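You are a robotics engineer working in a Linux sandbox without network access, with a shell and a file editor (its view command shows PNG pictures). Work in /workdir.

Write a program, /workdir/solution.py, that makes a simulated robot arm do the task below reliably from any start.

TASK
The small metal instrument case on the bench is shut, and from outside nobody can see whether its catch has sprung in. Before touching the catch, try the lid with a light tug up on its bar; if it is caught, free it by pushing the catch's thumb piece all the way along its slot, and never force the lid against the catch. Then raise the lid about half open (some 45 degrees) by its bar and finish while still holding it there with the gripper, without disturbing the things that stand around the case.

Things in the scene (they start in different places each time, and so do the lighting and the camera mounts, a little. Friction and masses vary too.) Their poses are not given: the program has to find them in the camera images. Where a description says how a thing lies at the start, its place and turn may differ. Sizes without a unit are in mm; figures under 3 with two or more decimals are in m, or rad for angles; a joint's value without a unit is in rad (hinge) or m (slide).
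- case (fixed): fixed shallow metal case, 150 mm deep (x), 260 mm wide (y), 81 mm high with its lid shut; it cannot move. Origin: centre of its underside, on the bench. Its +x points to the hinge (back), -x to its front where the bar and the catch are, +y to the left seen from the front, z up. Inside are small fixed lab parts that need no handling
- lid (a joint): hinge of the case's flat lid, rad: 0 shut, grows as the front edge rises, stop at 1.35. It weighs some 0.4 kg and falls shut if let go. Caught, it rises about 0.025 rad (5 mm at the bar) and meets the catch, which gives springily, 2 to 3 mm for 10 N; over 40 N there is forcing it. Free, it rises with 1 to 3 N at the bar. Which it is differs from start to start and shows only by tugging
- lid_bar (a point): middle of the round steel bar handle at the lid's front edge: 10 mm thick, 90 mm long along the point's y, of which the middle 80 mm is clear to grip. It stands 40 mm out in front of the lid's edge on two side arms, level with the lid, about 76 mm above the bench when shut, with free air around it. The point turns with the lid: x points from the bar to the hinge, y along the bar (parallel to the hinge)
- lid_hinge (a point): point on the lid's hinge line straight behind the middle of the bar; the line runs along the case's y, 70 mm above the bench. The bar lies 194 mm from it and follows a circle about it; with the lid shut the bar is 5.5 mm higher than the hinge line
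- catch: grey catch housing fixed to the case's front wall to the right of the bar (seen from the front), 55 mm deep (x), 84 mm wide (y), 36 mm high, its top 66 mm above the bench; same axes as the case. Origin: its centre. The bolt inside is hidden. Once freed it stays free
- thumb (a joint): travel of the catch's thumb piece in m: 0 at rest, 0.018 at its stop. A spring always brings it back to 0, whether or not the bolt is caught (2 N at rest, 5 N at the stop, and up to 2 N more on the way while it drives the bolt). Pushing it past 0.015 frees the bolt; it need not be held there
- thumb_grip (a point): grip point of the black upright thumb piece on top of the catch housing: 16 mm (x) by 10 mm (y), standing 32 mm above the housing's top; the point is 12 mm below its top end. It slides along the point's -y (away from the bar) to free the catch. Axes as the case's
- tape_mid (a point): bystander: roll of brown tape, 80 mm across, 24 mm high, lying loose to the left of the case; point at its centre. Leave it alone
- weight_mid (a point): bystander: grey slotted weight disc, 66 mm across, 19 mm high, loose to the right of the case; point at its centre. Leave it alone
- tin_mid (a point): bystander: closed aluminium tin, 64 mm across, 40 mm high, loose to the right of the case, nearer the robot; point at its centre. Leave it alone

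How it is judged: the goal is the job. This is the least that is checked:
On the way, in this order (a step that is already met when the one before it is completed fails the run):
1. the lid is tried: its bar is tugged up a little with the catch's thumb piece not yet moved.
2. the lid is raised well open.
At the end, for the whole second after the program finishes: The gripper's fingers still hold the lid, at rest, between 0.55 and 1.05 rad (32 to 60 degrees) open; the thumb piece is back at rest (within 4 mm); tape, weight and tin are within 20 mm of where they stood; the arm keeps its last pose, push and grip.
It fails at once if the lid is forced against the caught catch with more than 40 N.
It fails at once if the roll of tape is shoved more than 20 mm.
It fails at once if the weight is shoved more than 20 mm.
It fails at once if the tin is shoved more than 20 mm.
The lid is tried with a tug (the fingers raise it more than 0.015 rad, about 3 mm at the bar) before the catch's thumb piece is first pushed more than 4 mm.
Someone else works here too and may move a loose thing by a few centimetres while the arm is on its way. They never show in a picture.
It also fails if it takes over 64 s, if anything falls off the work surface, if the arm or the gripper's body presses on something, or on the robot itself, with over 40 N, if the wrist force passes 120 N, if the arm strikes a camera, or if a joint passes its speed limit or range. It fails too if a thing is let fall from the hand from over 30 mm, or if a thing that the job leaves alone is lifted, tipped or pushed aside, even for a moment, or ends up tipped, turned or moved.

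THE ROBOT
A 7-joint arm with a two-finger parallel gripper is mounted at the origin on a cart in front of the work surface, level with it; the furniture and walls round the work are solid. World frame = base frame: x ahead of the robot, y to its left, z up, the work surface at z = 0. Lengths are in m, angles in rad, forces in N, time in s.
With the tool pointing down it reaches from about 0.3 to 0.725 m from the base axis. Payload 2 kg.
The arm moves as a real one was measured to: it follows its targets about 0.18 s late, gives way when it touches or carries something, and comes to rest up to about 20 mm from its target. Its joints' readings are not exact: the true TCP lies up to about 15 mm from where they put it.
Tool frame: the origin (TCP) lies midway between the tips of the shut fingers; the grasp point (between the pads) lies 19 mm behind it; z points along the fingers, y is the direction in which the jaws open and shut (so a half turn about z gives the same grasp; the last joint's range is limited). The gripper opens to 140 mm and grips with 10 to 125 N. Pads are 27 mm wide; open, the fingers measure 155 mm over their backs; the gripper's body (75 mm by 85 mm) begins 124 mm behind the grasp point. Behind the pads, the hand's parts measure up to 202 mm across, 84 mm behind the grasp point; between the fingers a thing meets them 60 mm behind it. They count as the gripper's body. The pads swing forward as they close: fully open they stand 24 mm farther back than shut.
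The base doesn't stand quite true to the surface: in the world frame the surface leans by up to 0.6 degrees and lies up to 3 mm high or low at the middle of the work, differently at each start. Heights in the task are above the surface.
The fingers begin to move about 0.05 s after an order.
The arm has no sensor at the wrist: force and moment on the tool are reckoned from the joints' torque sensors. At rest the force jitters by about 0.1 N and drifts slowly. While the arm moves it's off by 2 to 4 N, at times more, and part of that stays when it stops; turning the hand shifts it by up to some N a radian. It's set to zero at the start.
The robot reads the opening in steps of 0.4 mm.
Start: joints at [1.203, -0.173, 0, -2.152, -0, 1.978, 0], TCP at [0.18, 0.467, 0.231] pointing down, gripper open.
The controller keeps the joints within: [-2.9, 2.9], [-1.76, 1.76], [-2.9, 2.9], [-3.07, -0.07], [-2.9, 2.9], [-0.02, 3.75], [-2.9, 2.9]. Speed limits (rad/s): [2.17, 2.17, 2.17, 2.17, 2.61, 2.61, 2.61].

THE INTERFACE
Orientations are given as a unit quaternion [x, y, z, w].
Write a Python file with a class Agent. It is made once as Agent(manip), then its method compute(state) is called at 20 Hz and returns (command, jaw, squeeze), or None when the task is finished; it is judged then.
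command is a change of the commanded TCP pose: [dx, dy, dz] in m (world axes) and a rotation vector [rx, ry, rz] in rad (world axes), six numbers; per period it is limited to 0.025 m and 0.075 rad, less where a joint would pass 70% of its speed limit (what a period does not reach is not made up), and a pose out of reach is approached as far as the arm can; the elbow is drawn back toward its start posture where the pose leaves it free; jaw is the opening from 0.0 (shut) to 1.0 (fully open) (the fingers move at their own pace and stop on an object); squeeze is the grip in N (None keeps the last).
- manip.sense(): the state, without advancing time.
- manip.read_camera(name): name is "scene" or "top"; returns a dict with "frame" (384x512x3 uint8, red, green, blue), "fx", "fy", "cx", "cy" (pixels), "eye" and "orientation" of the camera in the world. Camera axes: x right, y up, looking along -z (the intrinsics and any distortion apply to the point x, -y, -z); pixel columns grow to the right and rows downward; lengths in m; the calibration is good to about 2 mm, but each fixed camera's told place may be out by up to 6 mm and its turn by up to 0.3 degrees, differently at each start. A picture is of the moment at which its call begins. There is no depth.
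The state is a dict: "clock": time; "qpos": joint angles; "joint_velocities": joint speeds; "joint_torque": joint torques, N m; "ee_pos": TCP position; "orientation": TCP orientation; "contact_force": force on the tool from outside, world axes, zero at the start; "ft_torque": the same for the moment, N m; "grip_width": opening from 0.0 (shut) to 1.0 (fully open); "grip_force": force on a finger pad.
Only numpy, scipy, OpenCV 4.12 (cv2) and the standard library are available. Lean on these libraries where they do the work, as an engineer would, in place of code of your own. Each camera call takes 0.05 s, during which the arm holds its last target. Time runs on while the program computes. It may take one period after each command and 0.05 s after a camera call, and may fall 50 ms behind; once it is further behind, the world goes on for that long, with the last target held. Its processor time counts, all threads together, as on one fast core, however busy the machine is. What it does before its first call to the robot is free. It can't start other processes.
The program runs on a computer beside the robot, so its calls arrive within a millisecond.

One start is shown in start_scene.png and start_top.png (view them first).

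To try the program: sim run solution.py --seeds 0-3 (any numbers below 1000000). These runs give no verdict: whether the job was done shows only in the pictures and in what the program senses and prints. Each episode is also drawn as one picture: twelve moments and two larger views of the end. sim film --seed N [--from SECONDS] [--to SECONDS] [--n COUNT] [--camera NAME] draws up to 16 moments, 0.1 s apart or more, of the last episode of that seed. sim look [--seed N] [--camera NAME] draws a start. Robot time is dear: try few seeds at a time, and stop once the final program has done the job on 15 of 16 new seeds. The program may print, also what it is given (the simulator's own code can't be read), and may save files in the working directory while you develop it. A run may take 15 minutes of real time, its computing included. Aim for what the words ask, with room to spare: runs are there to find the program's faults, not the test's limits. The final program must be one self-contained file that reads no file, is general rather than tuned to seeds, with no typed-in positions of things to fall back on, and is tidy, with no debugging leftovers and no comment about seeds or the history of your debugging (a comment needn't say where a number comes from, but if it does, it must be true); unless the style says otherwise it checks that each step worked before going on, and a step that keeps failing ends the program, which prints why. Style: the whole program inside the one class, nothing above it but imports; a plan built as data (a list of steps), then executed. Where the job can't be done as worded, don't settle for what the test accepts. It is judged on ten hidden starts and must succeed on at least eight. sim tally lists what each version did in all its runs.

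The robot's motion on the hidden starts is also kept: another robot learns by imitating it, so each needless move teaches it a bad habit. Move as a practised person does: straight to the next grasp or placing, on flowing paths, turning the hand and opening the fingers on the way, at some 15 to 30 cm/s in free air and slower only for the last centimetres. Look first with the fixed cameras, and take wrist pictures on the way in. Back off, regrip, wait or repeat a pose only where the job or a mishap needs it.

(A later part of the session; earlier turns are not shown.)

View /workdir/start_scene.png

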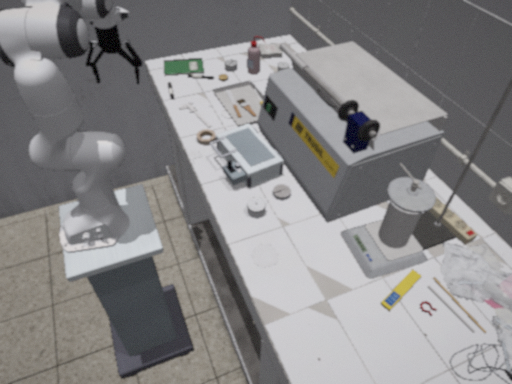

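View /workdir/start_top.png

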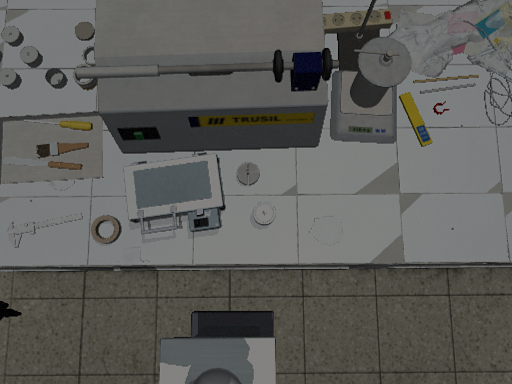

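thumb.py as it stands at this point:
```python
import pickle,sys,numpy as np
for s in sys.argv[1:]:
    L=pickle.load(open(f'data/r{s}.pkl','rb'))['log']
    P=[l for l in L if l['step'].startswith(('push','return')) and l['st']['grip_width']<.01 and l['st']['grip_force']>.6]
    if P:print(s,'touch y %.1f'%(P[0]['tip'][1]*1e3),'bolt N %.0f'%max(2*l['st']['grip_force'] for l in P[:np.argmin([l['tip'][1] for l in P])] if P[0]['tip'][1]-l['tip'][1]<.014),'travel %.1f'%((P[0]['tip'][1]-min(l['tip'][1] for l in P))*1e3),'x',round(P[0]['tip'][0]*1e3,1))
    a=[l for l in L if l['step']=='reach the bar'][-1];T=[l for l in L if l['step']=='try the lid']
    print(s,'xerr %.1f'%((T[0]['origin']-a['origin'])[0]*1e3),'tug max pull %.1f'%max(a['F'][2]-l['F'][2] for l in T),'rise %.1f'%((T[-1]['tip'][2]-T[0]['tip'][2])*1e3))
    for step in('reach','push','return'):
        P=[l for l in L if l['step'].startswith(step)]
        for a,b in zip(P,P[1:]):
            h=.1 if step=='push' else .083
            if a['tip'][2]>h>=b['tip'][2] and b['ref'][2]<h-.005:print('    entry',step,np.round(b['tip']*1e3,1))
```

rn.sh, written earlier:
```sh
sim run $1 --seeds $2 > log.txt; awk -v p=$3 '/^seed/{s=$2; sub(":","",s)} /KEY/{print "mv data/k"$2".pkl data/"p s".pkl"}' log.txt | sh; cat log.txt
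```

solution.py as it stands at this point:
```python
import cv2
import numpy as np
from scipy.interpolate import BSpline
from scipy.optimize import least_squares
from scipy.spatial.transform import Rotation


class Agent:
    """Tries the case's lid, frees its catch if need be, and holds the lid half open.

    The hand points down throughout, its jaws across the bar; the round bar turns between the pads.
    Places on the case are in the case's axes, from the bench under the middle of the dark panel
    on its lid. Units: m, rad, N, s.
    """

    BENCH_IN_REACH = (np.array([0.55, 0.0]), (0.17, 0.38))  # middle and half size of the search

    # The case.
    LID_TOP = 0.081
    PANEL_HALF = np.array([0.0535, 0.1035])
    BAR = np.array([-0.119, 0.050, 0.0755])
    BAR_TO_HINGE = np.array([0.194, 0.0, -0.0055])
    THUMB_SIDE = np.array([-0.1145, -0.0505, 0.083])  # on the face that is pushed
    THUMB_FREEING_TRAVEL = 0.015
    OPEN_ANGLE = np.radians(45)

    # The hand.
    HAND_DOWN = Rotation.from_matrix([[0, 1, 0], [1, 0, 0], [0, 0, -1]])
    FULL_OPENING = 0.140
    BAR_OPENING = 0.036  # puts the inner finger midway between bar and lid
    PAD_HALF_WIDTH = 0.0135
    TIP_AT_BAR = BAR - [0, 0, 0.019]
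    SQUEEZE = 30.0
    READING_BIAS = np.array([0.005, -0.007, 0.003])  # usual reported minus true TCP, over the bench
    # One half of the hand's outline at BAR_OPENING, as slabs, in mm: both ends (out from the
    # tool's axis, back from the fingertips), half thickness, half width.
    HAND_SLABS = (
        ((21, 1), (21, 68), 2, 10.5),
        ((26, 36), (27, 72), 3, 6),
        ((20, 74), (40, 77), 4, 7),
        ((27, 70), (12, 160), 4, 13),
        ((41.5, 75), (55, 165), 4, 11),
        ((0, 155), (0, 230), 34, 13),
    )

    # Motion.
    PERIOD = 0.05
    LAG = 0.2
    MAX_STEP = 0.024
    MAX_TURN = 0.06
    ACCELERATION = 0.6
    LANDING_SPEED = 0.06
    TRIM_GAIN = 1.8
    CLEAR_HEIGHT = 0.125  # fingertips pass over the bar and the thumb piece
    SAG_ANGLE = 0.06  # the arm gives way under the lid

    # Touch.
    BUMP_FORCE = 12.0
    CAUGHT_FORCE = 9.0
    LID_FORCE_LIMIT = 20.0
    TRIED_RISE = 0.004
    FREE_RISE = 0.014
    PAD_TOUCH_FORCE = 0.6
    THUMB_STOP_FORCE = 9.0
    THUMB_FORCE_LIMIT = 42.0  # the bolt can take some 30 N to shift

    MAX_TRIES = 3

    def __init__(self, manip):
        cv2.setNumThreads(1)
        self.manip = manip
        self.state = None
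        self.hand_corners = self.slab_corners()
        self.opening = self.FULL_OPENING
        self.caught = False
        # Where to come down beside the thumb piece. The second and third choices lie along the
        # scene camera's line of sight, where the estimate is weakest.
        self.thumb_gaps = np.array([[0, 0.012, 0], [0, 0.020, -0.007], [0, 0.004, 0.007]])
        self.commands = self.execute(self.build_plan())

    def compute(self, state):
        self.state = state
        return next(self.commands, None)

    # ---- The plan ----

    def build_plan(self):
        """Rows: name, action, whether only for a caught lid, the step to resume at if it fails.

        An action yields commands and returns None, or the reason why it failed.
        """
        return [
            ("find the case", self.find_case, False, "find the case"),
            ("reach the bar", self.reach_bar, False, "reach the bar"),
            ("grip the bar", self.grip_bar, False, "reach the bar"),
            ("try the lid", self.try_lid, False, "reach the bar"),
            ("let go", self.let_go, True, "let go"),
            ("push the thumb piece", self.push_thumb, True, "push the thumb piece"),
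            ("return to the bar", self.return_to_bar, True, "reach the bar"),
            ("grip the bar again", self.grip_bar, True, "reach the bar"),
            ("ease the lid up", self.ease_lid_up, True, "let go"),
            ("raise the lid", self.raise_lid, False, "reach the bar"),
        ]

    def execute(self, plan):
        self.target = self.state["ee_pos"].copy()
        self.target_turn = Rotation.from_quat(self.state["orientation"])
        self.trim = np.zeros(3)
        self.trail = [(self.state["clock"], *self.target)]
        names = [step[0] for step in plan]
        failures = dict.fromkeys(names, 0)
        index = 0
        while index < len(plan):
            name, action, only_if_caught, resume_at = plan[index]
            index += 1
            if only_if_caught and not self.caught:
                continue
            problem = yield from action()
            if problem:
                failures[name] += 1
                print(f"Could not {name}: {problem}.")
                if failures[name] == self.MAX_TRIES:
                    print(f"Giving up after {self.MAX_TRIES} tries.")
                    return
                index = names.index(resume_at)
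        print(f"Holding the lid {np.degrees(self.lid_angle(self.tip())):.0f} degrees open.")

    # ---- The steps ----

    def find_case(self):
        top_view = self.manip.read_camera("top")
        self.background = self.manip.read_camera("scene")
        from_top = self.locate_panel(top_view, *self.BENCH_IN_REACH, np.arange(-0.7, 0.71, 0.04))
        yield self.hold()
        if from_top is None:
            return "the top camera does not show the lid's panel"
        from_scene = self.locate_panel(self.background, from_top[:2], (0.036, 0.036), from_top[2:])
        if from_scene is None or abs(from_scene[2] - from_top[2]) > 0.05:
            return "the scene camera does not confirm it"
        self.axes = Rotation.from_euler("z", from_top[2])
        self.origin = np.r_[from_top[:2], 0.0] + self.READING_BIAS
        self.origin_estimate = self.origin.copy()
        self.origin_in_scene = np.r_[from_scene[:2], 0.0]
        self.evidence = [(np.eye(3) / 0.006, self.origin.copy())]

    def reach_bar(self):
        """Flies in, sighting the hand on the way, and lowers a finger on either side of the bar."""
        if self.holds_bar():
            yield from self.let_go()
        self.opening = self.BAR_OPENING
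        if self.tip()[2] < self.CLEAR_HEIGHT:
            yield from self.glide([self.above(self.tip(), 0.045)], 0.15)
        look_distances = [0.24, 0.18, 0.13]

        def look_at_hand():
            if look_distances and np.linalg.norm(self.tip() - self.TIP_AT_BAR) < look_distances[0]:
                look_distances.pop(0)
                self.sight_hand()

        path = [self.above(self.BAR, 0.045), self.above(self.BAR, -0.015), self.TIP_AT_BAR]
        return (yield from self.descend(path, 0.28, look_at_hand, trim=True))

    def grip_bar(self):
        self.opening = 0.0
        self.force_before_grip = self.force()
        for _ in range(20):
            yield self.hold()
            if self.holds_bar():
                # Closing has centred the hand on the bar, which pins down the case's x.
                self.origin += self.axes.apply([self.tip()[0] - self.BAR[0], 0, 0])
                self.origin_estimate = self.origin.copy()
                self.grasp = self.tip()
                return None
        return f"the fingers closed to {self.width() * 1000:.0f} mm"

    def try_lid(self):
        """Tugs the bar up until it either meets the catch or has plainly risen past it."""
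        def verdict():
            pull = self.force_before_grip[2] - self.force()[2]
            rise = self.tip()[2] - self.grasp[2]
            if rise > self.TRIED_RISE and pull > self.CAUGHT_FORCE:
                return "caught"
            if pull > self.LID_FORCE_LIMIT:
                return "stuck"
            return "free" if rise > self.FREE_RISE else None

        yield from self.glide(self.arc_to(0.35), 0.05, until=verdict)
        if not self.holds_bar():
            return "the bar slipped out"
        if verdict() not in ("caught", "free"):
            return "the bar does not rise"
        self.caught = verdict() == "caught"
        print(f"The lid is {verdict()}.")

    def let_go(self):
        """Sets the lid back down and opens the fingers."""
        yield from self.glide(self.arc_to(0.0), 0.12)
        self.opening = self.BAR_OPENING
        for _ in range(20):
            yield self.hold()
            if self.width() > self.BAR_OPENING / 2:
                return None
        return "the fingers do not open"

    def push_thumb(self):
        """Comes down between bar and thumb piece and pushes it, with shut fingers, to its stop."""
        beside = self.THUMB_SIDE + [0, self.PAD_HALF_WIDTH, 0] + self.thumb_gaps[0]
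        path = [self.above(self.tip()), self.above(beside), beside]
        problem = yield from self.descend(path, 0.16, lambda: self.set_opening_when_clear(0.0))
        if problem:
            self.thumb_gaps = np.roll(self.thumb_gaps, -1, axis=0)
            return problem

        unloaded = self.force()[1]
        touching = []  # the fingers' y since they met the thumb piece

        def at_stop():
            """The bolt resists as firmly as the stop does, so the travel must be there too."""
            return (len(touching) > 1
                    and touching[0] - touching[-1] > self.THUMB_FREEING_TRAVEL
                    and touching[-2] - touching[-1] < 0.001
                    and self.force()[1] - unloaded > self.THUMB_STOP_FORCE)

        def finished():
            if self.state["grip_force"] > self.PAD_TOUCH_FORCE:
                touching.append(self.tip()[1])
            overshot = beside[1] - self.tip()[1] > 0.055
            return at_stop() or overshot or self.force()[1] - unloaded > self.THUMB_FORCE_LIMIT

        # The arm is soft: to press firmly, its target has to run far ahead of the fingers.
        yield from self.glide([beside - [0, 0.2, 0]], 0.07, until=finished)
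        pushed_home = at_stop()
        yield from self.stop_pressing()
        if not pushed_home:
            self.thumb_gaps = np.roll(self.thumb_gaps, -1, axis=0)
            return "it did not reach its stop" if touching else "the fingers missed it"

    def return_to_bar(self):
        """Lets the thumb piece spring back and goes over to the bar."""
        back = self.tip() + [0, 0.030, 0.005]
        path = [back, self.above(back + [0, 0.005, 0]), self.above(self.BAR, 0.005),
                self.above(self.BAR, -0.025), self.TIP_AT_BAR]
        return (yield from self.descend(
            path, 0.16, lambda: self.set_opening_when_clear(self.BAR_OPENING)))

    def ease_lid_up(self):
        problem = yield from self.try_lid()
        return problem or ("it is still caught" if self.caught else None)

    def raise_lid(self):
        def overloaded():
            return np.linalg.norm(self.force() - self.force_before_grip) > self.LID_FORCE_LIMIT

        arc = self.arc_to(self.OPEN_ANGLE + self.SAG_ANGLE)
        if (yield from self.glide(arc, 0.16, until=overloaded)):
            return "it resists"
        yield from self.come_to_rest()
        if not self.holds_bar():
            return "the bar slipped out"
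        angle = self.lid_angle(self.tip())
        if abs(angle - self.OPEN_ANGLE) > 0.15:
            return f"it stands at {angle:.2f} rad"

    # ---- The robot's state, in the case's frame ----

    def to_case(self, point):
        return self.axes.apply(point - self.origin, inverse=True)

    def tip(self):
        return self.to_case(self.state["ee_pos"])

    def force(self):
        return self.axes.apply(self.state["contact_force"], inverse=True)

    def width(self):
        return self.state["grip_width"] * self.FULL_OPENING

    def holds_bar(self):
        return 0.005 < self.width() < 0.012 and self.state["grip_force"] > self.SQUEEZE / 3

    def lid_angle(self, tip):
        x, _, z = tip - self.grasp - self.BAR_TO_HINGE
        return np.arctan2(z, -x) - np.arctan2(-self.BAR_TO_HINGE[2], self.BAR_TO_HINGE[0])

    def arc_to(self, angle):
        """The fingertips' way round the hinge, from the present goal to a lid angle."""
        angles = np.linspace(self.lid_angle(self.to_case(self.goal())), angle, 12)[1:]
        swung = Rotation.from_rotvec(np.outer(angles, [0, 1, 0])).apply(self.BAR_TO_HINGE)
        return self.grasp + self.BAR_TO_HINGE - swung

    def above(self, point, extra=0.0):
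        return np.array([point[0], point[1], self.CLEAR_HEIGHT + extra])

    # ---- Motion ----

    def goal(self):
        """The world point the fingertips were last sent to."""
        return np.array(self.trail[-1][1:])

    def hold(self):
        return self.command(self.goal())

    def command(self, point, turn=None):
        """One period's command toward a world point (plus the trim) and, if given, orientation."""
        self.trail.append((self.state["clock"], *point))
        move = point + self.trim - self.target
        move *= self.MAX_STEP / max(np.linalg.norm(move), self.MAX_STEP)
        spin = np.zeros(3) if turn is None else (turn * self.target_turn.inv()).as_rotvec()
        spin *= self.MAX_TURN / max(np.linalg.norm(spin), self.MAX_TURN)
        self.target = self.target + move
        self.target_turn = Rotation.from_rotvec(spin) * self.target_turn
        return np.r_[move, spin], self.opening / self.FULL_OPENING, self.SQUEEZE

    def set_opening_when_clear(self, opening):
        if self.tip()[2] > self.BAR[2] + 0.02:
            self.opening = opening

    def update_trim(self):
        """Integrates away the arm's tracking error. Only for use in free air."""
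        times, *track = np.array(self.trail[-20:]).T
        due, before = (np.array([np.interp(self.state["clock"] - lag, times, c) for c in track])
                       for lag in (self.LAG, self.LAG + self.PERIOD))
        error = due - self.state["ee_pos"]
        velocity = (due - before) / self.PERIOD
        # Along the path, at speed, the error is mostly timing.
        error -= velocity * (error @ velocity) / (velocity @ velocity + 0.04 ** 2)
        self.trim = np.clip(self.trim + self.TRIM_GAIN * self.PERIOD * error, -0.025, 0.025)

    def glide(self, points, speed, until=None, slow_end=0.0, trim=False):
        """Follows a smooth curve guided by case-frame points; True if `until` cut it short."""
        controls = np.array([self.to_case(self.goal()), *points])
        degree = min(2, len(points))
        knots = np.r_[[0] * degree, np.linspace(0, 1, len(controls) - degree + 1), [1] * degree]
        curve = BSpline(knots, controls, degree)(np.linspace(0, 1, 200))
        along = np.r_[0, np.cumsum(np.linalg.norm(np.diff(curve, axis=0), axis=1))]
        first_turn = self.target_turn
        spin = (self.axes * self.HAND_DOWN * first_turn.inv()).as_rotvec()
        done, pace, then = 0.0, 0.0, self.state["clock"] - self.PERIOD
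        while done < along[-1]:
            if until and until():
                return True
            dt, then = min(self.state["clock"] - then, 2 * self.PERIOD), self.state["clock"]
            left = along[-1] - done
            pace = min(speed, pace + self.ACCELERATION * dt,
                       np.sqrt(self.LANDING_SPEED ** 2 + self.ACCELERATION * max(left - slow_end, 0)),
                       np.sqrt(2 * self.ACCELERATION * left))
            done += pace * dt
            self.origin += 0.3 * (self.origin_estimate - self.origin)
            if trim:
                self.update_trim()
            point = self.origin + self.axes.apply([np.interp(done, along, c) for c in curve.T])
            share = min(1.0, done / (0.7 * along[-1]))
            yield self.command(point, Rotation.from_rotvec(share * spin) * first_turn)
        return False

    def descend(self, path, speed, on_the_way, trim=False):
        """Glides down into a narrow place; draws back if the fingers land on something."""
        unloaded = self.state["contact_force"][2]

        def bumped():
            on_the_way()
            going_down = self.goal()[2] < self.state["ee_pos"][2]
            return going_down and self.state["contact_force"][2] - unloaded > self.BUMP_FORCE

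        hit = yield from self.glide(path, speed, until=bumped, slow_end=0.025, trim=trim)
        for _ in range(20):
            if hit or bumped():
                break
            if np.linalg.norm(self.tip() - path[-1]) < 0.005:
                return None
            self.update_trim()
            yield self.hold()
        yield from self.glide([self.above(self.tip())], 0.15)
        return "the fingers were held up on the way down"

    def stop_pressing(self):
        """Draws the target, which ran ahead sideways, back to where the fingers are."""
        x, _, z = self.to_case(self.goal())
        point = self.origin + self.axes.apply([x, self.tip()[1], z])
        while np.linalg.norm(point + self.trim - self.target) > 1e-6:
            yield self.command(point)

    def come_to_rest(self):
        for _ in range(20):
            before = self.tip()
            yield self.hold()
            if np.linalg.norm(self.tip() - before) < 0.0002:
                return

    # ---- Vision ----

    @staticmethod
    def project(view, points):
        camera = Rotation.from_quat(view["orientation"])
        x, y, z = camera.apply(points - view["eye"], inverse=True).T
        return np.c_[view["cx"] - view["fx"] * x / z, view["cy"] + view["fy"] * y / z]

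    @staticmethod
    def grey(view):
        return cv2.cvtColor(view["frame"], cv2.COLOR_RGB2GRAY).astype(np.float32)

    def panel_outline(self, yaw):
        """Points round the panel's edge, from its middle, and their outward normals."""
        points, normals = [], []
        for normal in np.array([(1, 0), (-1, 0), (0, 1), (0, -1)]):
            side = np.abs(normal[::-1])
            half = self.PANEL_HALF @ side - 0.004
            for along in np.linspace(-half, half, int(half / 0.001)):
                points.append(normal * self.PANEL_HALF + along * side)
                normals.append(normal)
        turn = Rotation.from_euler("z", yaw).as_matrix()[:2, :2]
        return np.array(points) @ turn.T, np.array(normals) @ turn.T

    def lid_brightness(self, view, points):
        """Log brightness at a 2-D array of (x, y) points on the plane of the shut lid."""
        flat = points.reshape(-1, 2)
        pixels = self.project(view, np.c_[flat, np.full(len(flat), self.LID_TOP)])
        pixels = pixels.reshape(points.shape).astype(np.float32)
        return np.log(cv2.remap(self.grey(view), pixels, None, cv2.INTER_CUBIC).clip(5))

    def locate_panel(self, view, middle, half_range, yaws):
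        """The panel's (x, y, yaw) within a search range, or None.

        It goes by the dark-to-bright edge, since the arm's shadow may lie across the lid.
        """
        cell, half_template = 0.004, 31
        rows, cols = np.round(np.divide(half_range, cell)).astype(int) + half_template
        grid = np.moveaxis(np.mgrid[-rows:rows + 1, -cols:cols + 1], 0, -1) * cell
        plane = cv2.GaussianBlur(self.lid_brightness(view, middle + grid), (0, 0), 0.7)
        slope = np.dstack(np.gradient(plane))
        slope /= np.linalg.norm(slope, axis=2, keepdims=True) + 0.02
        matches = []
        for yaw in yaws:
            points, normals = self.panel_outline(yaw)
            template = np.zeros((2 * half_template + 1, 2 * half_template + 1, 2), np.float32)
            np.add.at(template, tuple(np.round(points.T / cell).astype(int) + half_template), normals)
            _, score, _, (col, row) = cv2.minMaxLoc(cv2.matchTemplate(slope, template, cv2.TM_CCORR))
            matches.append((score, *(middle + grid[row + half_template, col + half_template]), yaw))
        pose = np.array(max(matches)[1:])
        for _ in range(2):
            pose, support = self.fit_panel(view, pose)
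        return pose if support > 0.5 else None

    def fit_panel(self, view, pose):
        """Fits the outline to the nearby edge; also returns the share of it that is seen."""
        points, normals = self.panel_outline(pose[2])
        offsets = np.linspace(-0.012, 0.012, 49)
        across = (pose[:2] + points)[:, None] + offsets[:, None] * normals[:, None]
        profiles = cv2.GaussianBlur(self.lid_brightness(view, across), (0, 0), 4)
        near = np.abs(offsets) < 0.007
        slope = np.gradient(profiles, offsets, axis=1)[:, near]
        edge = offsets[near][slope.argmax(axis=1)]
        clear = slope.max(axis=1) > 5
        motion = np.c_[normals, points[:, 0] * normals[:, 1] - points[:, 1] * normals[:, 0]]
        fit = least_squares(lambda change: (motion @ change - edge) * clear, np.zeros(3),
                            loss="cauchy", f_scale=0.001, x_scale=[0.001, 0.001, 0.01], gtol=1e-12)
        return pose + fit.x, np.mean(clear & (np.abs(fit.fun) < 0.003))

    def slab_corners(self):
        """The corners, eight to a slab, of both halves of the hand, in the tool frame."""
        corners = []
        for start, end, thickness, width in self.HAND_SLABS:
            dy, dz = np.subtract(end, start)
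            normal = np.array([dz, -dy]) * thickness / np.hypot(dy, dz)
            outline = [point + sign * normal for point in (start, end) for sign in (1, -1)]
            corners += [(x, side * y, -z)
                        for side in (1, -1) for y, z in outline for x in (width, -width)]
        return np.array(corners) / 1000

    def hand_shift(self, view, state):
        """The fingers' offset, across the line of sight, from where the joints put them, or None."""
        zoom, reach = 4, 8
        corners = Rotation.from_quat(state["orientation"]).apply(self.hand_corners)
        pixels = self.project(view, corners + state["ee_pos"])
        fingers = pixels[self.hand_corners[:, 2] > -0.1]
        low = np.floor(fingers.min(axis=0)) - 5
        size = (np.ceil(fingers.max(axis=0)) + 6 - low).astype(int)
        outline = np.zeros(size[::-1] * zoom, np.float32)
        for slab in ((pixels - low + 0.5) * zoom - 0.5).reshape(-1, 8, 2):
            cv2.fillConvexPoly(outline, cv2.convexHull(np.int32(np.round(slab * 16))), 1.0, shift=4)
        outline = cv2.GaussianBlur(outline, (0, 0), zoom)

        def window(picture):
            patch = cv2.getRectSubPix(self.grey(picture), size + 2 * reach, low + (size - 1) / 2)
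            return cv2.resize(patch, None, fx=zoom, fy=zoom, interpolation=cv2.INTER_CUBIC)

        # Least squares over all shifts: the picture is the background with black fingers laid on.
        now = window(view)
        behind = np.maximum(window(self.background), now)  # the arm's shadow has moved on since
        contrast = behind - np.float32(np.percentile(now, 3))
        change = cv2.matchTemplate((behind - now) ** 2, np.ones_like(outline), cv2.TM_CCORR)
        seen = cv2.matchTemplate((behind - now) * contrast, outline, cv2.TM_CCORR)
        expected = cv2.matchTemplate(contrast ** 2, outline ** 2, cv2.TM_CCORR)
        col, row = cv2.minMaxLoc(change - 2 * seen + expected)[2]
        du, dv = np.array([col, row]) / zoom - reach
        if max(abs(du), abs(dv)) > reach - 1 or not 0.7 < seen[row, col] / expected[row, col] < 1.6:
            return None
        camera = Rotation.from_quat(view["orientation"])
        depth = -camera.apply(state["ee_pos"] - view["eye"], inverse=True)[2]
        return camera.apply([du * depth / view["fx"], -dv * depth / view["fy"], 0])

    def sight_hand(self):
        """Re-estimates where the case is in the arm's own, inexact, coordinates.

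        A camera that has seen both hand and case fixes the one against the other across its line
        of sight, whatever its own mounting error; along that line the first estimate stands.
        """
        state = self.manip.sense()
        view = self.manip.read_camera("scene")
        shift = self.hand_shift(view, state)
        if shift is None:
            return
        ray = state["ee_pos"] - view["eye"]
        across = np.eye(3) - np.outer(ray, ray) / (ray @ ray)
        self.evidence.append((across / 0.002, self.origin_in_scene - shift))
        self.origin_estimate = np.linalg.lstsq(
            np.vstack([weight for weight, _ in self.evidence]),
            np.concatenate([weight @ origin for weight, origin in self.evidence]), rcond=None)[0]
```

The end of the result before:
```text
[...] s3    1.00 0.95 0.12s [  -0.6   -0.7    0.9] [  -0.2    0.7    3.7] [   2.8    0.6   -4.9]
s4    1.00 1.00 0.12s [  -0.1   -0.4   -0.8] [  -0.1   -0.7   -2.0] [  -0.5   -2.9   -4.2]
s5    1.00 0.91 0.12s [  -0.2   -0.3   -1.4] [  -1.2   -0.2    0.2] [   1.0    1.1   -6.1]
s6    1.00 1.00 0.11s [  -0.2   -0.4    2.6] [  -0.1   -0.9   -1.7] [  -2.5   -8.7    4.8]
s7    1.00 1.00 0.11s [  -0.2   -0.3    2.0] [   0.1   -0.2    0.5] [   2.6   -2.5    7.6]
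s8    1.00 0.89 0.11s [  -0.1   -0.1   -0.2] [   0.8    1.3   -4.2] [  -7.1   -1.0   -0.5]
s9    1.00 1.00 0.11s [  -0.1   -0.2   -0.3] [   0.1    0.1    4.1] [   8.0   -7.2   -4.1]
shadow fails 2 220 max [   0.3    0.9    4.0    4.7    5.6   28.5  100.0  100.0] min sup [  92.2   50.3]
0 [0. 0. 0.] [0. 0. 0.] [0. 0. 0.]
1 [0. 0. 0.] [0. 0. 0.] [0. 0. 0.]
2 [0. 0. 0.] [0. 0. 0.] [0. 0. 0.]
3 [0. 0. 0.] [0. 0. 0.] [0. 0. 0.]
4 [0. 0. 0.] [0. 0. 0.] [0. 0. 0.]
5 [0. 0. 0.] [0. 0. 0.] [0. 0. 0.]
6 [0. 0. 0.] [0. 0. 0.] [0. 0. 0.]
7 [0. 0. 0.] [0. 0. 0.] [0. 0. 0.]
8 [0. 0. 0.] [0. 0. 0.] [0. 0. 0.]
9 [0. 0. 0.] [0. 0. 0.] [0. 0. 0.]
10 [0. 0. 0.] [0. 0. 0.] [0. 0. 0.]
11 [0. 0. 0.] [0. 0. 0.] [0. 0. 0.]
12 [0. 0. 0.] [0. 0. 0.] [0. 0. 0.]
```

```bash
cd /workdir; python - <<'E'
import pickle,numpy as np,solution,cv2
a=solution.Agent(None);T=[]
for s in (202,206,214,219):
    d=pickle.load(open(f'data/s{s}.pkl','rb'));t=a.locate_panel(d['top'],*a.BENCH_IN_REACH,np.arange(-0.7,0.71,0.04));p=a.locate_panel(d['scene'],t[:2],(.036,.036),t[2:])
    g=np.moveaxis(np.mgrid[200:-300:-1,230:-230:-1],0,-1)*.0006;c,sn=np.cos(p[2]),np.sin(p[2])
    im=np.exp(a.lid_brightness(d['scene'],g@np.array([[c,sn],[-sn,c]])+p[:2])).clip(0,255).astype(np.uint8)
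    for x in(-89,89):
        for y in(-172,172):cv2.drawMarker(im,(230+y,200+x),0,0,10)
    T.append(im)
    pts,n=a.panel_outline(p[2]);o=np.linspace(-.012,.012,49)
    sl=np.gradient(cv2.GaussianBlur(a.lid_brightness(d['scene'],(p[:2]+pts)[:,None]+o[:,None]*n[:,None]),(0,0),4),o,axis=1)[:,11:38]
    print(s,np.round(sl.max(1)[::10]),np.round(o[11:38][sl.argmax(1)][::10]*1e3,1))
cv2.imwrite('pics/a.png',np.hstack(T))
E
```

View /workdir/pics/a.png

```text
202 [35. 41. 40. 41. 41. 38. 36. 35. 35. 35. 29. 41. 42. 42. 43. 36. 39. 43.
 42. 41. 35. 34. 31. 30. 27. 32. 41. 38. 39. 37.] [-4.  -4.5 -4.  -4.5 -4.5 -4.5 -4.5 -4.5 -5.  -5.  -1.5  0.   0.  -0.5
 -0.5 -0.5  0.   0.   0.  -0.5 -0.5 -0.5  0.   0.   0.  -4.  -4.5 -5.5
 -4.5 -5. ]
206 [38. 39. 39. 41. 40. 38. 37. 35. 37. 37. 32. 43. 44. 43. 42. 38. 41. 39.
 35. 31. 25. 29. 30. 31. 31. 31. 35. 33. 35. 34.] [-0.5 -0.5 -0.5  0.  -0.5  0.  -0.5  0.  -0.5 -0.5 -3.  -4.  -4.5 -4.5
 -4.  -4.  -3.5 -3.5 -3.5 -3.5 -4.5 -4.5 -5.  -4.  -4.5 -0.5  0.  -0.5
  0.  -0.5]
214 [33. 35. 36. 37. 35. 35. 35. 34. 33. 31. 33. 38. 39. 40. 39. 34. 36. 36.
 34. 29. 24. 27. 26. 26. 25. 33. 36. 35. 34. 31.] [ 0.  -1.   0.  -0.5 -0.5 -1.   0.  -0.5 -1.   0.  -2.5 -3.  -2.5 -2.5
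 -3.  -3.5 -3.  -3.  -3.  -3.  -3.5 -2.5 -2.5 -2.5 -1.5 -0.5 -0.5  0.
 -0.5 -0.5]
219 [32. 34. 34. 33. 32. 32. 33. 33. 32. 32. 30. 36. 35. 35. 33. 30. 33. 35.
 34. 33. 28. 31. 30. 29. 31. 32. 34. 36. 36. 36.] [-1.  -0.5 -0.5 -0.5  0.  -0.5 -0.5 -0.5 -0.5  0.  -1.5 -3.  -2.5 -3.
 -2.5 -3.5 -3.  -3.5 -3.5 -3.5 -3.5 -3.  -3.  -3.  -3.   0.  -0.5 -0.5
 -0.5 -0.5]
```

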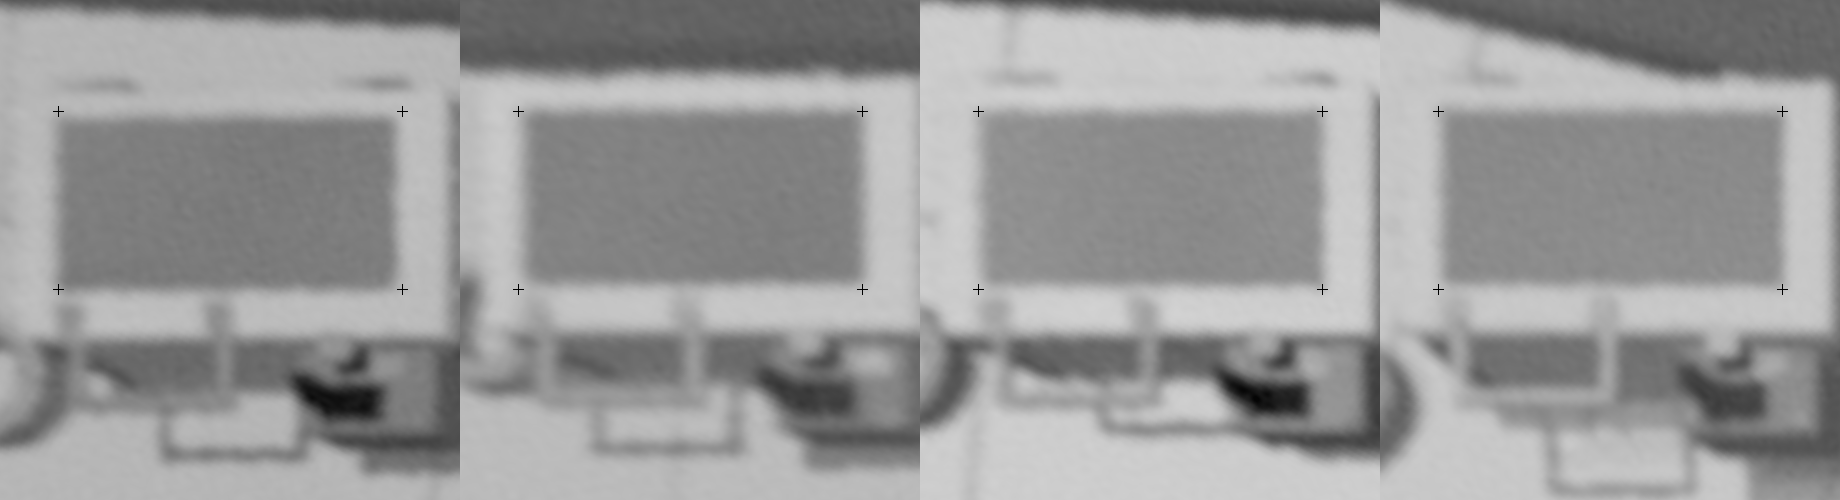

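```bash
cd /workdir; python - <<'E'
s=open('solution.py').read()
a=s.index("        motion = np.c_");b=s.index("    def slab_corners")
s=s[:a]+'''        # Unknowns: x, y, yaw, and how far blur has moved the edge all round.
        lever = points[:, 0] * normals[:, 1] - points[:, 1] * normals[:, 0]
        motion = np.c_[normals, lever, np.ones(len(points))]
        fit = least_squares(lambda change: (motion @ change - edge) * clear, np.zeros(4),
                            loss="cauchy", f_scale=0.0015, x_scale="jac", gtol=1e-12)
        return pose + fit.x[:3], np.mean(clear & (np.abs(fit.fun) < 0.002))

'''+s[b:]
open('solution.py','w').write(s)
E
python t3.py | awk '{print}' | cut -c1-100
```

```text
s0    1.00 0.91 0.11s [  -0.4    0.2    1.6] [  -0.4   -0.7   -1.1] [   2.4   -6.9    4.1]
s1    1.00 1.00 0.11s [  -0.2   -0.4   -0.9] [   0.2   -0.6   -0.2] [  -7.2    5.6    3.3]
s10   1.00 1.00 0.11s [  -0.7   -0.1    1.6] [  -0.2    0.1    0.5] [  -6.3   -6.9    2.6]
s106  1.00 0.82 0.11s [  -1.6    2.1  -26.3] [  -9.1    5.7 -176.7] [  -3.2   -9.3   -2.0]
s11   1.00 1.00 0.11s [  -0.3    0.1   -1.4] [  -0.0   -0.7   -2.4] [   1.2    5.8    0.8]
s2    1.00 0.90 0.11s [  -0.4   -0.3    0.1] [  -1.1   -2.3   -4.8] [   7.5   -5.1   -0.4]
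s200  1.00 0.99 0.11s [  -0.5   -0.3    0.0] [  -0.1   -0.7   -1.2] [  -5.3   -7.7   -1.6]
s201  1.00 1.00 0.11s [  -0.4   -0.4   -3.3] [  -0.2   -0.1   -4.4] [  -3.1    3.8   -0.8]
s202  1.00 1.00 0.12s [  -0.4   -0.3    0.4] [  -0.1   -0.5   -2.4] [  10.1    7.1    0.0]
s203  1.00 1.00 0.11s [  -0.1   -0.3   -0.2] [   0.3   -0.4   -2.3] [ -10.6    9.3    0.4]
s204  1.00 0.95 0.11s [  -0.0   -0.1   -1.7] [   0.3   -0.6   -3.2] [   0.3   -3.9    5.5]
s205  1.00 0.94 0.11s [  -0.1   -2.9    2.3] [   0.2   -5.1    0.4] [  -0.3   -4.6    3.3]
s206  1.00 1.00 0.11s [  -0.3   -0.0    0.0] [   0.1   -0.3    1.4] [  -1.4    1.7    5.2]
s207  1.00 1.00 0.11s [  -0.0   -0.7    0.3] [   0.4   -1.2   -1.7] [ -10.6    1.9   10.8]
s208  1.00 0.93 0.11s [  -0.5   -0.1    0.6] [  -0.3   -1.0   -2.7] [  -8.1   -5.8    4.6]
s209  1.00 1.00 0.11s [  -0.4   -0.6   -0.1] [   0.1   -0.8   -1.1] [   1.5  -12.3    0.0]
s210  1.00 1.00 0.11s [  -0.1   -0.2   -0.7] [  -0.0   -0.2    0.6] [   0.3  -19.3    2.6]
s211  1.00 1.00 0.12s [   0.0   -0.3   -0.5] [  -0.0   -0.3   -0.2] [   3.3    5.7   -4.9]
s212  1.00 1.00 0.12s [  -0.3   -0.4    3.9] [   0.2   -0.2    3.9] [   4.4    1.7   -1.0]
s213  1.00 1.00 0.12s [  -0.6   -0.5   -1.3] [  -0.1   -0.3   -4.0] [  -2.5   11.0    4.4]
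s214  1.00 1.00 0.12s [  -0.4   -0.1    0.2] [   0.1   -0.0    0.2] [  -0.2    4.4   -0.5]
s215  1.00 1.00 0.12s [  -0.2   -0.5    1.0] [  -0.3   -0.7    2.6] [ -11.3   -1.3    1.5]
s216  1.00 1.00 0.11s [  -0.2   -0.4    1.0] [   0.1   -0.7   -1.6] [  -2.9   -0.0    1.8]
s217  1.00 1.00 0.12s [  -0.6   -0.3    1.8] [  -0.1   -0.7    1.2] [   2.5   -2.0   -0.5]
s218  1.00 1.00 0.12s [  -0.2   -0.0    0.8] [  -0.2   -0.7    1.8] [  -0.9   -9.0   -4.3]
s219  1.00 1.00 0.11s [  -0.5   -0.2   -1.9] [  -0.2   -0.3    0.1] [   3.9    8.7    7.1]
s220  1.00 1.00 0.13s [  -0.1    0.1   -1.1] [   0.3   -0.6   -2.2] [  -7.7   -1.2    9.5]
s221  1.00 1.00 0.14s [  -0.4    0.2    0.5] [   0.1   -0.1   -2.2] [ -13.5    5.0   -3.4]
s222  1.00 0.97 0.12s [  -0.7   -0.3    0.2] [  -0.1   -0.5   -1.8] [  -8.0   -5.6   10.8]
s223  1.00 1.00 0.12s [  -0.7   -0.4    3.4] [  -0.4   -0.4    0.8] [  -2.8   11.5    3.5]
s3    1.00 1.00 0.13s [  -0.7   -0.7    0.8] [   0.2   -0.5    0.9] [   2.4    1.7   -2.1]
s4    1.00 1.00 0.12s [  -0.1   -0.4   -0.5] [  -0.1   -0.7   -2.7] [  -0.6   -2.9   -3.3]
s5    1.00 1.00 0.12s [  -0.2   -0.3   -1.3] [  -0.1   -0.4   -1.8] [  -0.1    1.3   -4.0]
s6    1.00 1.00 0.13s [  -0.3   -0.4    2.6] [  -0.1   -0.9   -1.1] [  -2.6   -8.6    4.1]
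s7    1.00 1.00 0.12s [  -0.2   -0.3    2.2] [   0.1   -0.2   -0.7] [   2.6   -2.5    9.0]
s8    1.00 1.00 0.13s [  -0.1   -0.1   -0.2] [   0.1   -0.3   -2.4] [  -6.5    0.6   -2.3]
s9    1.00 1.00 0.13s [  -0.1   -0.2   -0.3] [  -0.0    0.1    2.3] [   8.1   -7.2   -2.3]
shadow fails 0 222 max [   0.2    0.8    3.3    1.8    2.3   10.3  100.0  100.0] min sup [  91.9   7
```

```bash
cd /workdir; cat solution.py devtail.py > dev.py; sh rn.sh dev.py 106 r | grep -v -e KEY -e drawn; python thumb.py 106; md5sum solution.py; for r in 300-303 304-307; do sim run solution.py --seeds $r | grep -v printed | sed 's/(forces smoothed.*limit)//'; done
```

```text
seed 106: ran (6.87 s, 0.07 s of it while the program computed)
  peaks (forces smoothed over 0.04 s; joint_speed as a share of its limit): {'wrist_N': 11.07, 'joint_speed': 0.31}
  printed:
     0.23 find the case          [-430.8  398.8  226.7] F [-0.0  0.1 -0.2] w 140.2 trim [0.0 0.0 0.0]
       sight [5.4 1.6 3.5]
       sight [5.2 1.3 3.1]
       sight [4.8 1.6 2.9]
     3.17 reach the bar          [-117.2   49.4   60.5] F [ 0.7 -1.2  1.7] w 36.0 trim [ 5.0  1.2 -1.1]
     3.38 grip the bar           [-119.0   48.9   56.8] F [-1.4 -3.2  1.1] w 7.9 trim [ 5.0  1.2 -1.1]
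    The lid is free.
     4.28 try the lid            [-117.8   48.6   72.8] F [-2.7 -0.3 -1.9] w 7.9 trim [ 5.0  1.2 -1.1]
     5.58 raise the lid          [-60.5  45.4 194.3] F [-6.4 -2.8  2.7] w 7.9 trim [ 5.0  1.2 -1.1]
    Holding the lid 45 degrees open.
1 run
106 xerr -1.6 tug max pull 6.3 rise 13.4
    entry reach [-117.5   50.5   79.7]
1a4b2544fbb07f275c4bf82341b51126  solution.py
seed 300: ran (6.67 s, 0.07 s of it while the program computed)
  peaks : {'wrist_N': 6.23, 'joint_speed': 0.44}
    The lid is free.
    Holding the lid 45 degrees open.
seed 301: ran (7.87 s, 0.07 s of it while the program computed)
  peaks : {'wrist_N': 6.16, 'joint_speed': 0.35}
    The lid is free.
    Holding the lid 45 degrees open.
seed 302: ran (14.08 s, 0.08 s of it while the program computed)
  peaks : {'wrist_N': 33.71, 'joint_speed': 0.31}
    The lid is caught.
    The lid is free.
    Holding the lid 45 degrees open.
seed 303: ran (14.47 s, 0.07 s of it while the program computed)
  peaks : {'wrist_N': 33.69, 'joint_speed': 0.29}
    The lid is caught.
    The lid is free.
    Holding the lid 45 degrees open.
seed 300 drawn, picture: /workdir/pics/film_82_300.png
seed 301 drawn, picture: /workdir/pics/film_82_301.png
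seed 302 drawn, picture: /workdir/pics/film_82_302.png
seed 303 drawn, picture: /workdir/pics/film_82_303.png
4 run
seed 304: ran (13.68 s, 0.08 s of it while the program computed)
  peaks : {'wrist_N': 29.1, 'joint_speed': 0.4}
    The lid is caught.
    The lid is free.
    Holding the lid 45 degrees open.
seed 305: ran (7.73 s, 0.08 s of it while the program computed)
  peaks : {'wrist_N': 11.03, 'joint_speed': 0.36}
    The lid is free.
    Holding the lid 45 degrees open.
seed 306: ran (14.07 s, 0.07 s of it while the program computed)
  peaks : {'wrist_N': 30.44, 'joint_speed': 0.32}
    The lid is caught.
    The lid is free.
    Holding the lid 46 degrees open.
seed 307: ran (13.73 s, 0.08 s of it while the program computed)
  peaks : {'wrist_N': 28.81, 'joint_speed': 0.37}
    The lid is caught.
    The lid is free.
    Holding the lid 45 degrees open.
seed 304 drawn, picture: /workdir/pics/film_86_304.png
seed 305 drawn, picture: /workdir/pics/film_86_305.png
seed 306 drawn, picture: /workdir/pics/film_86_306.png
seed 307 drawn, picture: /workdir/pics/film_86_307.png
4 run
```

```bash
cd /workdir; for r in 308-311 312-315; do sim run solution.py --seeds $r | grep -v -e printed -e drawn | sed 's/(forces smoothed.*limit)//'; done
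python - <<'E'
import cv2,glob,numpy as np
T=[]
for s in range(300,316):
    im=cv2.imread(glob.glob(f'pics/film_*_{s}.png')[0])
    a=cv2.resize(im[20:170,110:230],(240,300),interpolation=cv2.INTER_CUBIC);b=im[715:1015,820:1060]
    t=np.hstack([a,b]);cv2.putText(t,str(s),(5,290),0,.7,(0,0,255),2);T.append(t)
cv2.imwrite('pics/a.png',np.vstack([np.hstack(T[i:i+4]) for i in range(0,16,4)]))
E
sim tally | tail -8; awk 'length>105' solution.py; python - <<'E'
import re
s=open('/workdir/solution.py').read()
print([n for n in set(re.findall(r'^    ([A-Z_]+) =',s,re.M)+re.findall(r'def (\w+)',s)) if len(re.findall(r'\b'+n+r'\b',s))<2], len(s.splitlines()))
E
```

View /workdir/pics/a.png

```text
seed 308: ran (13.77 s, 0.07 s of it while the program computed)
  peaks : {'wrist_N': 32.66, 'joint_speed': 0.36}
    The lid is caught.
    The lid is free.
    Holding the lid 45 degrees open.
seed 309: ran (7.02 s, 0.07 s of it while the program computed)
  peaks : {'wrist_N': 9.67, 'joint_speed': 0.33}
    The lid is free.
    Holding the lid 45 degrees open.
seed 310: ran (6.57 s, 0.07 s of it while the program computed)
  peaks : {'wrist_N': 9.52, 'joint_speed': 0.38}
    The lid is free.
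    Holding the lid 45 degrees open.
seed 311: ran (13.72 s, 0.07 s of it while the program computed)
  peaks : {'wrist_N': 30.54, 'joint_speed': 0.31}
    The lid is caught.
    The lid is free.
    Holding the lid 45 degrees open.
4 run
seed 312: ran (13.32 s, 0.07 s of it while the program computed)
  peaks : {'wrist_N': 32.22, 'joint_speed': 0.44}
    The lid is caught.
    The lid is free.
    Holding the lid 45 degrees open.
seed 313: ran (13.42 s, 0.07 s of it while the program computed)
  peaks : {'wrist_N': 28.8, 'joint_speed': 0.38}
    The lid is caught.
    The lid is free.
    Holding the lid 45 degrees open.
seed 314: ran (13.77 s, 0.07 s of it while the program computed)
  peaks : {'wrist_N': 31.61, 'joint_speed': 0.3}
    The lid is caught.
    The lid is free.
    Holding the lid 45 degrees open.
seed 315: ran (6.77 s, 0.07 s of it while the program computed)
  peaks : {'wrist_N': 5.48, 'joint_speed': 0.37}
    The lid is free.
    Holding the lid 45 degrees open.
4 run
version 10, dev2.py: 1 runs, on seeds 8; peak wrist force 28 N, highest fall 0 mm, largest shift of a thing to be left alone 0 mm
version 11, dev.py: 5 runs, on seeds 6,9-12; peak wrist force 33 N, highest fall 0 mm, largest shift of a thing to be left alone 0 mm
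version 12, dev2.py: 1 runs, on seeds 9; peak wrist force 30 N, highest fall 0 mm, largest shift of a thing to be left alone 0 mm
version 13, dev2.py: 1 runs, on seeds 10; peak wrist force 30 N, highest fall 0 mm, largest shift of a thing to be left alone 0 mm
version 14, dev2.py: 1 runs, on seeds 11; peak wrist force 29 N, highest fall 0 mm, largest shift of a thing to be left alone 0 mm
version 15, solution.py: 8 runs, on seeds 100-107; peak wrist force 34 N, highest fall 0 mm, largest shift of a thing to be left alone 0 mm
version 16, dev.py: 1 runs, on seeds 106; peak wrist force 11 N, highest fall 0 mm, largest shift of a thing to be left alone 0 mm
version 17, solution.py as it stands: 16 runs, on seeds 300-315; peak wrist force 34 N, highest fall 0 mm, largest shift of a thing to be left alone 0 mm
['compute', '__init__'] 520
```

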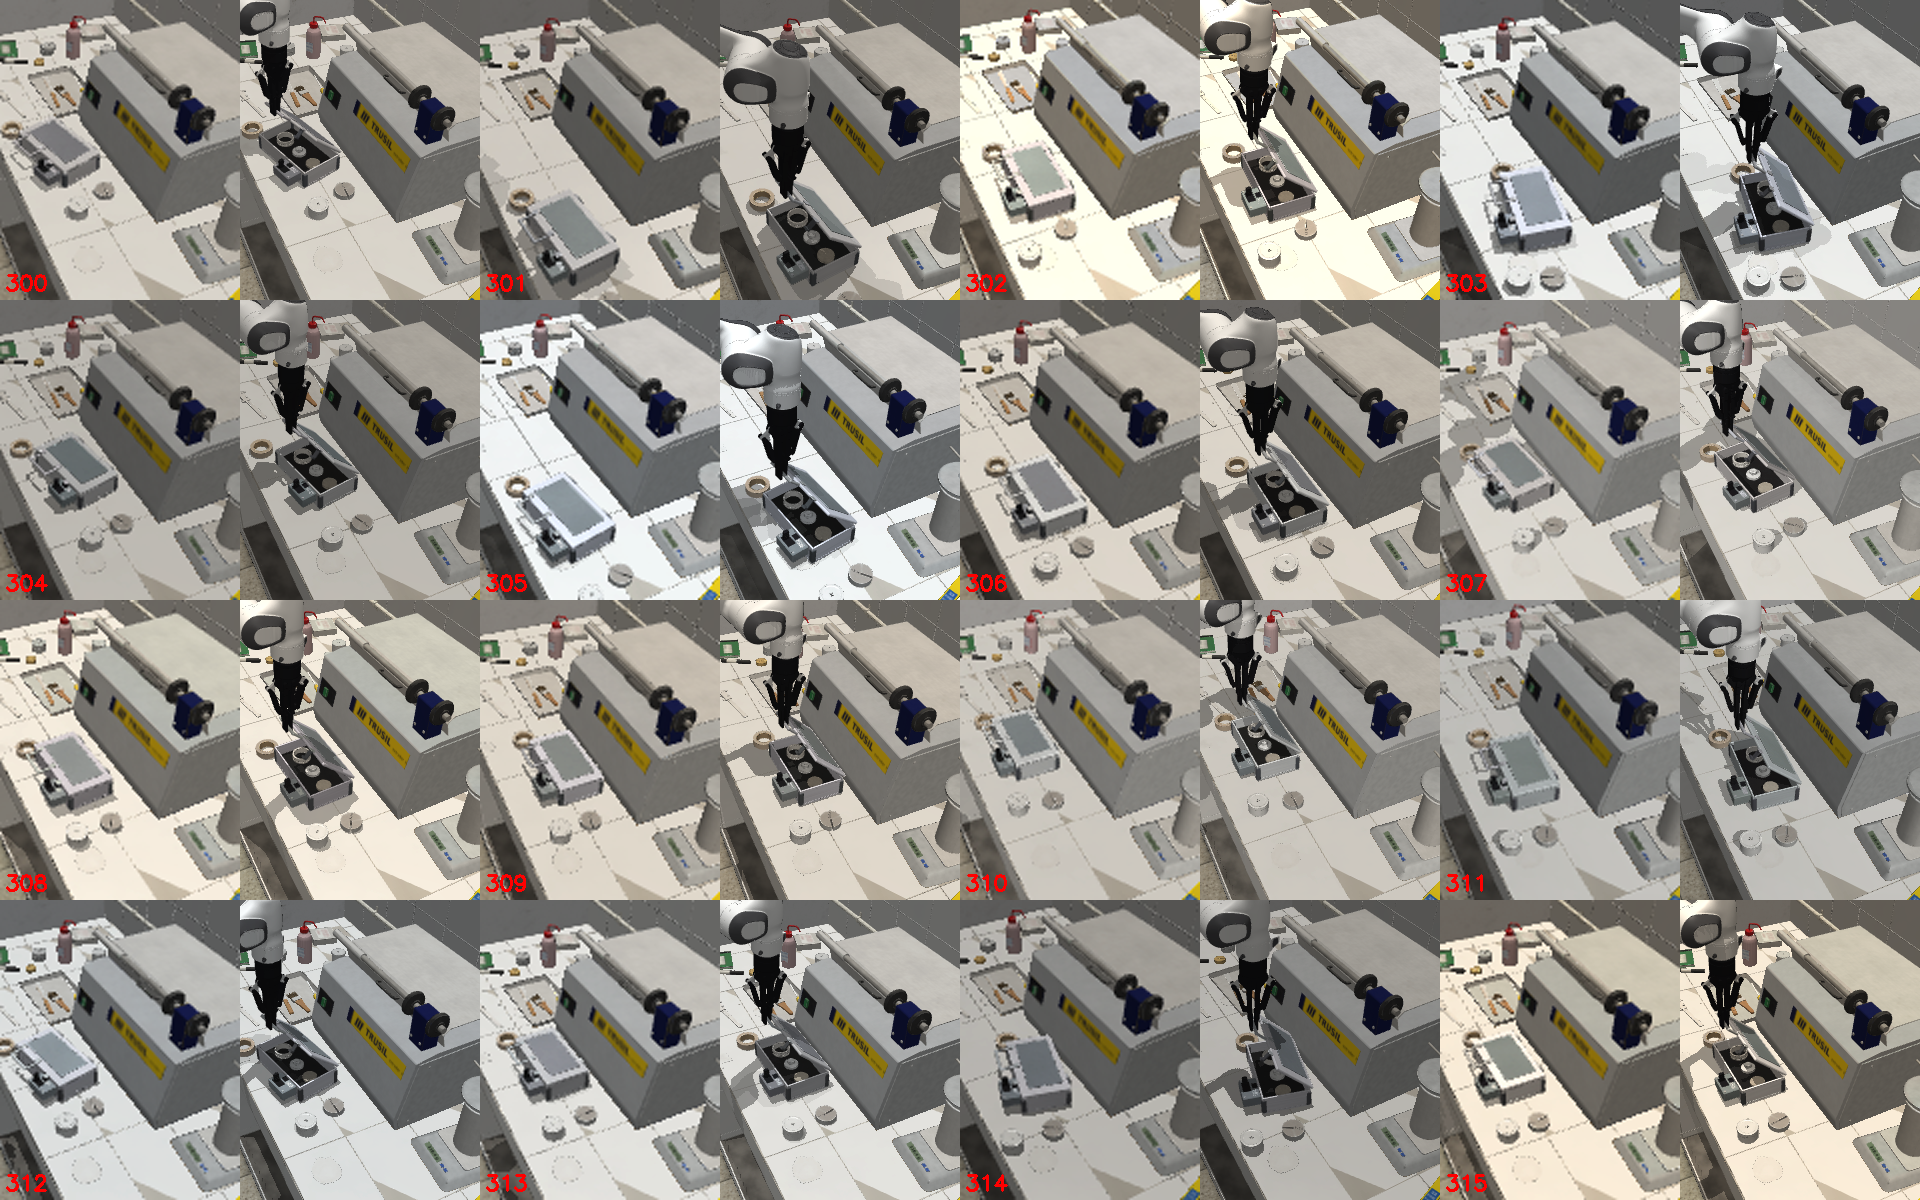

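```bash
cd /workdir; sim tally | cut -c1-210; md5sum solution.py; grep -n -i -e seed -e debug -e pickle -e 'open(' solution.py
```

```text
versions 1-5: 51 runs
version 6, dev2.py: 1 runs, on seeds 1; peak wrist force 16 N, highest fall 0 mm, largest shift of a thing to be left alone 0 mm
version 7, dev.py: 1 runs, on seeds 1; peak wrist force 30 N, highest fall 0 mm, largest shift of a thing to be left alone 0 mm
version 8, dev.py: 6 runs, on seeds 3-8; peak wrist force 34 N, highest fall 0 mm, largest shift of a thing to be left alone 0 mm
version 9, dev2.py: 1 runs, on seeds 8; peak wrist force 31 N, highest fall 0 mm, largest shift of a thing to be left alone 0 mm
version 10, dev2.py: 1 runs, on seeds 8; peak wrist force 28 N, highest fall 0 mm, largest shift of a thing to be left alone 0 mm
version 11, dev.py: 5 runs, on seeds 6,9-12; peak wrist force 33 N, highest fall 0 mm, largest shift of a thing to be left alone 0 mm
version 12, dev2.py: 1 runs, on seeds 9; peak wrist force 30 N, highest fall 0 mm, largest shift of a thing to be left alone 0 mm
version 13, dev2.py: 1 runs, on seeds 10; peak wrist force 30 N, highest fall 0 mm, largest shift of a thing to be left alone 0 mm
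version 14, dev2.py: 1 runs, on seeds 11; peak wrist force 29 N, highest fall 0 mm, largest shift of a thing to be left alone 0 mm
version 15, solution.py: 8 runs, on seeds 100-107; peak wrist force 34 N, highest fall 0 mm, largest shift of a thing to be left alone 0 mm
version 16, dev.py: 1 runs, on seeds 106; peak wrist force 11 N, highest fall 0 mm, largest shift of a thing to be left alone 0 mm
version 17, solution.py as it stands: 16 runs, on seeds 300-315; peak wrist force 34 N, highest fall 0 mm, largest shift of a thing to be left alone 0 mm
1a4b2544fbb07f275c4bf82341b51126  solution.py
```

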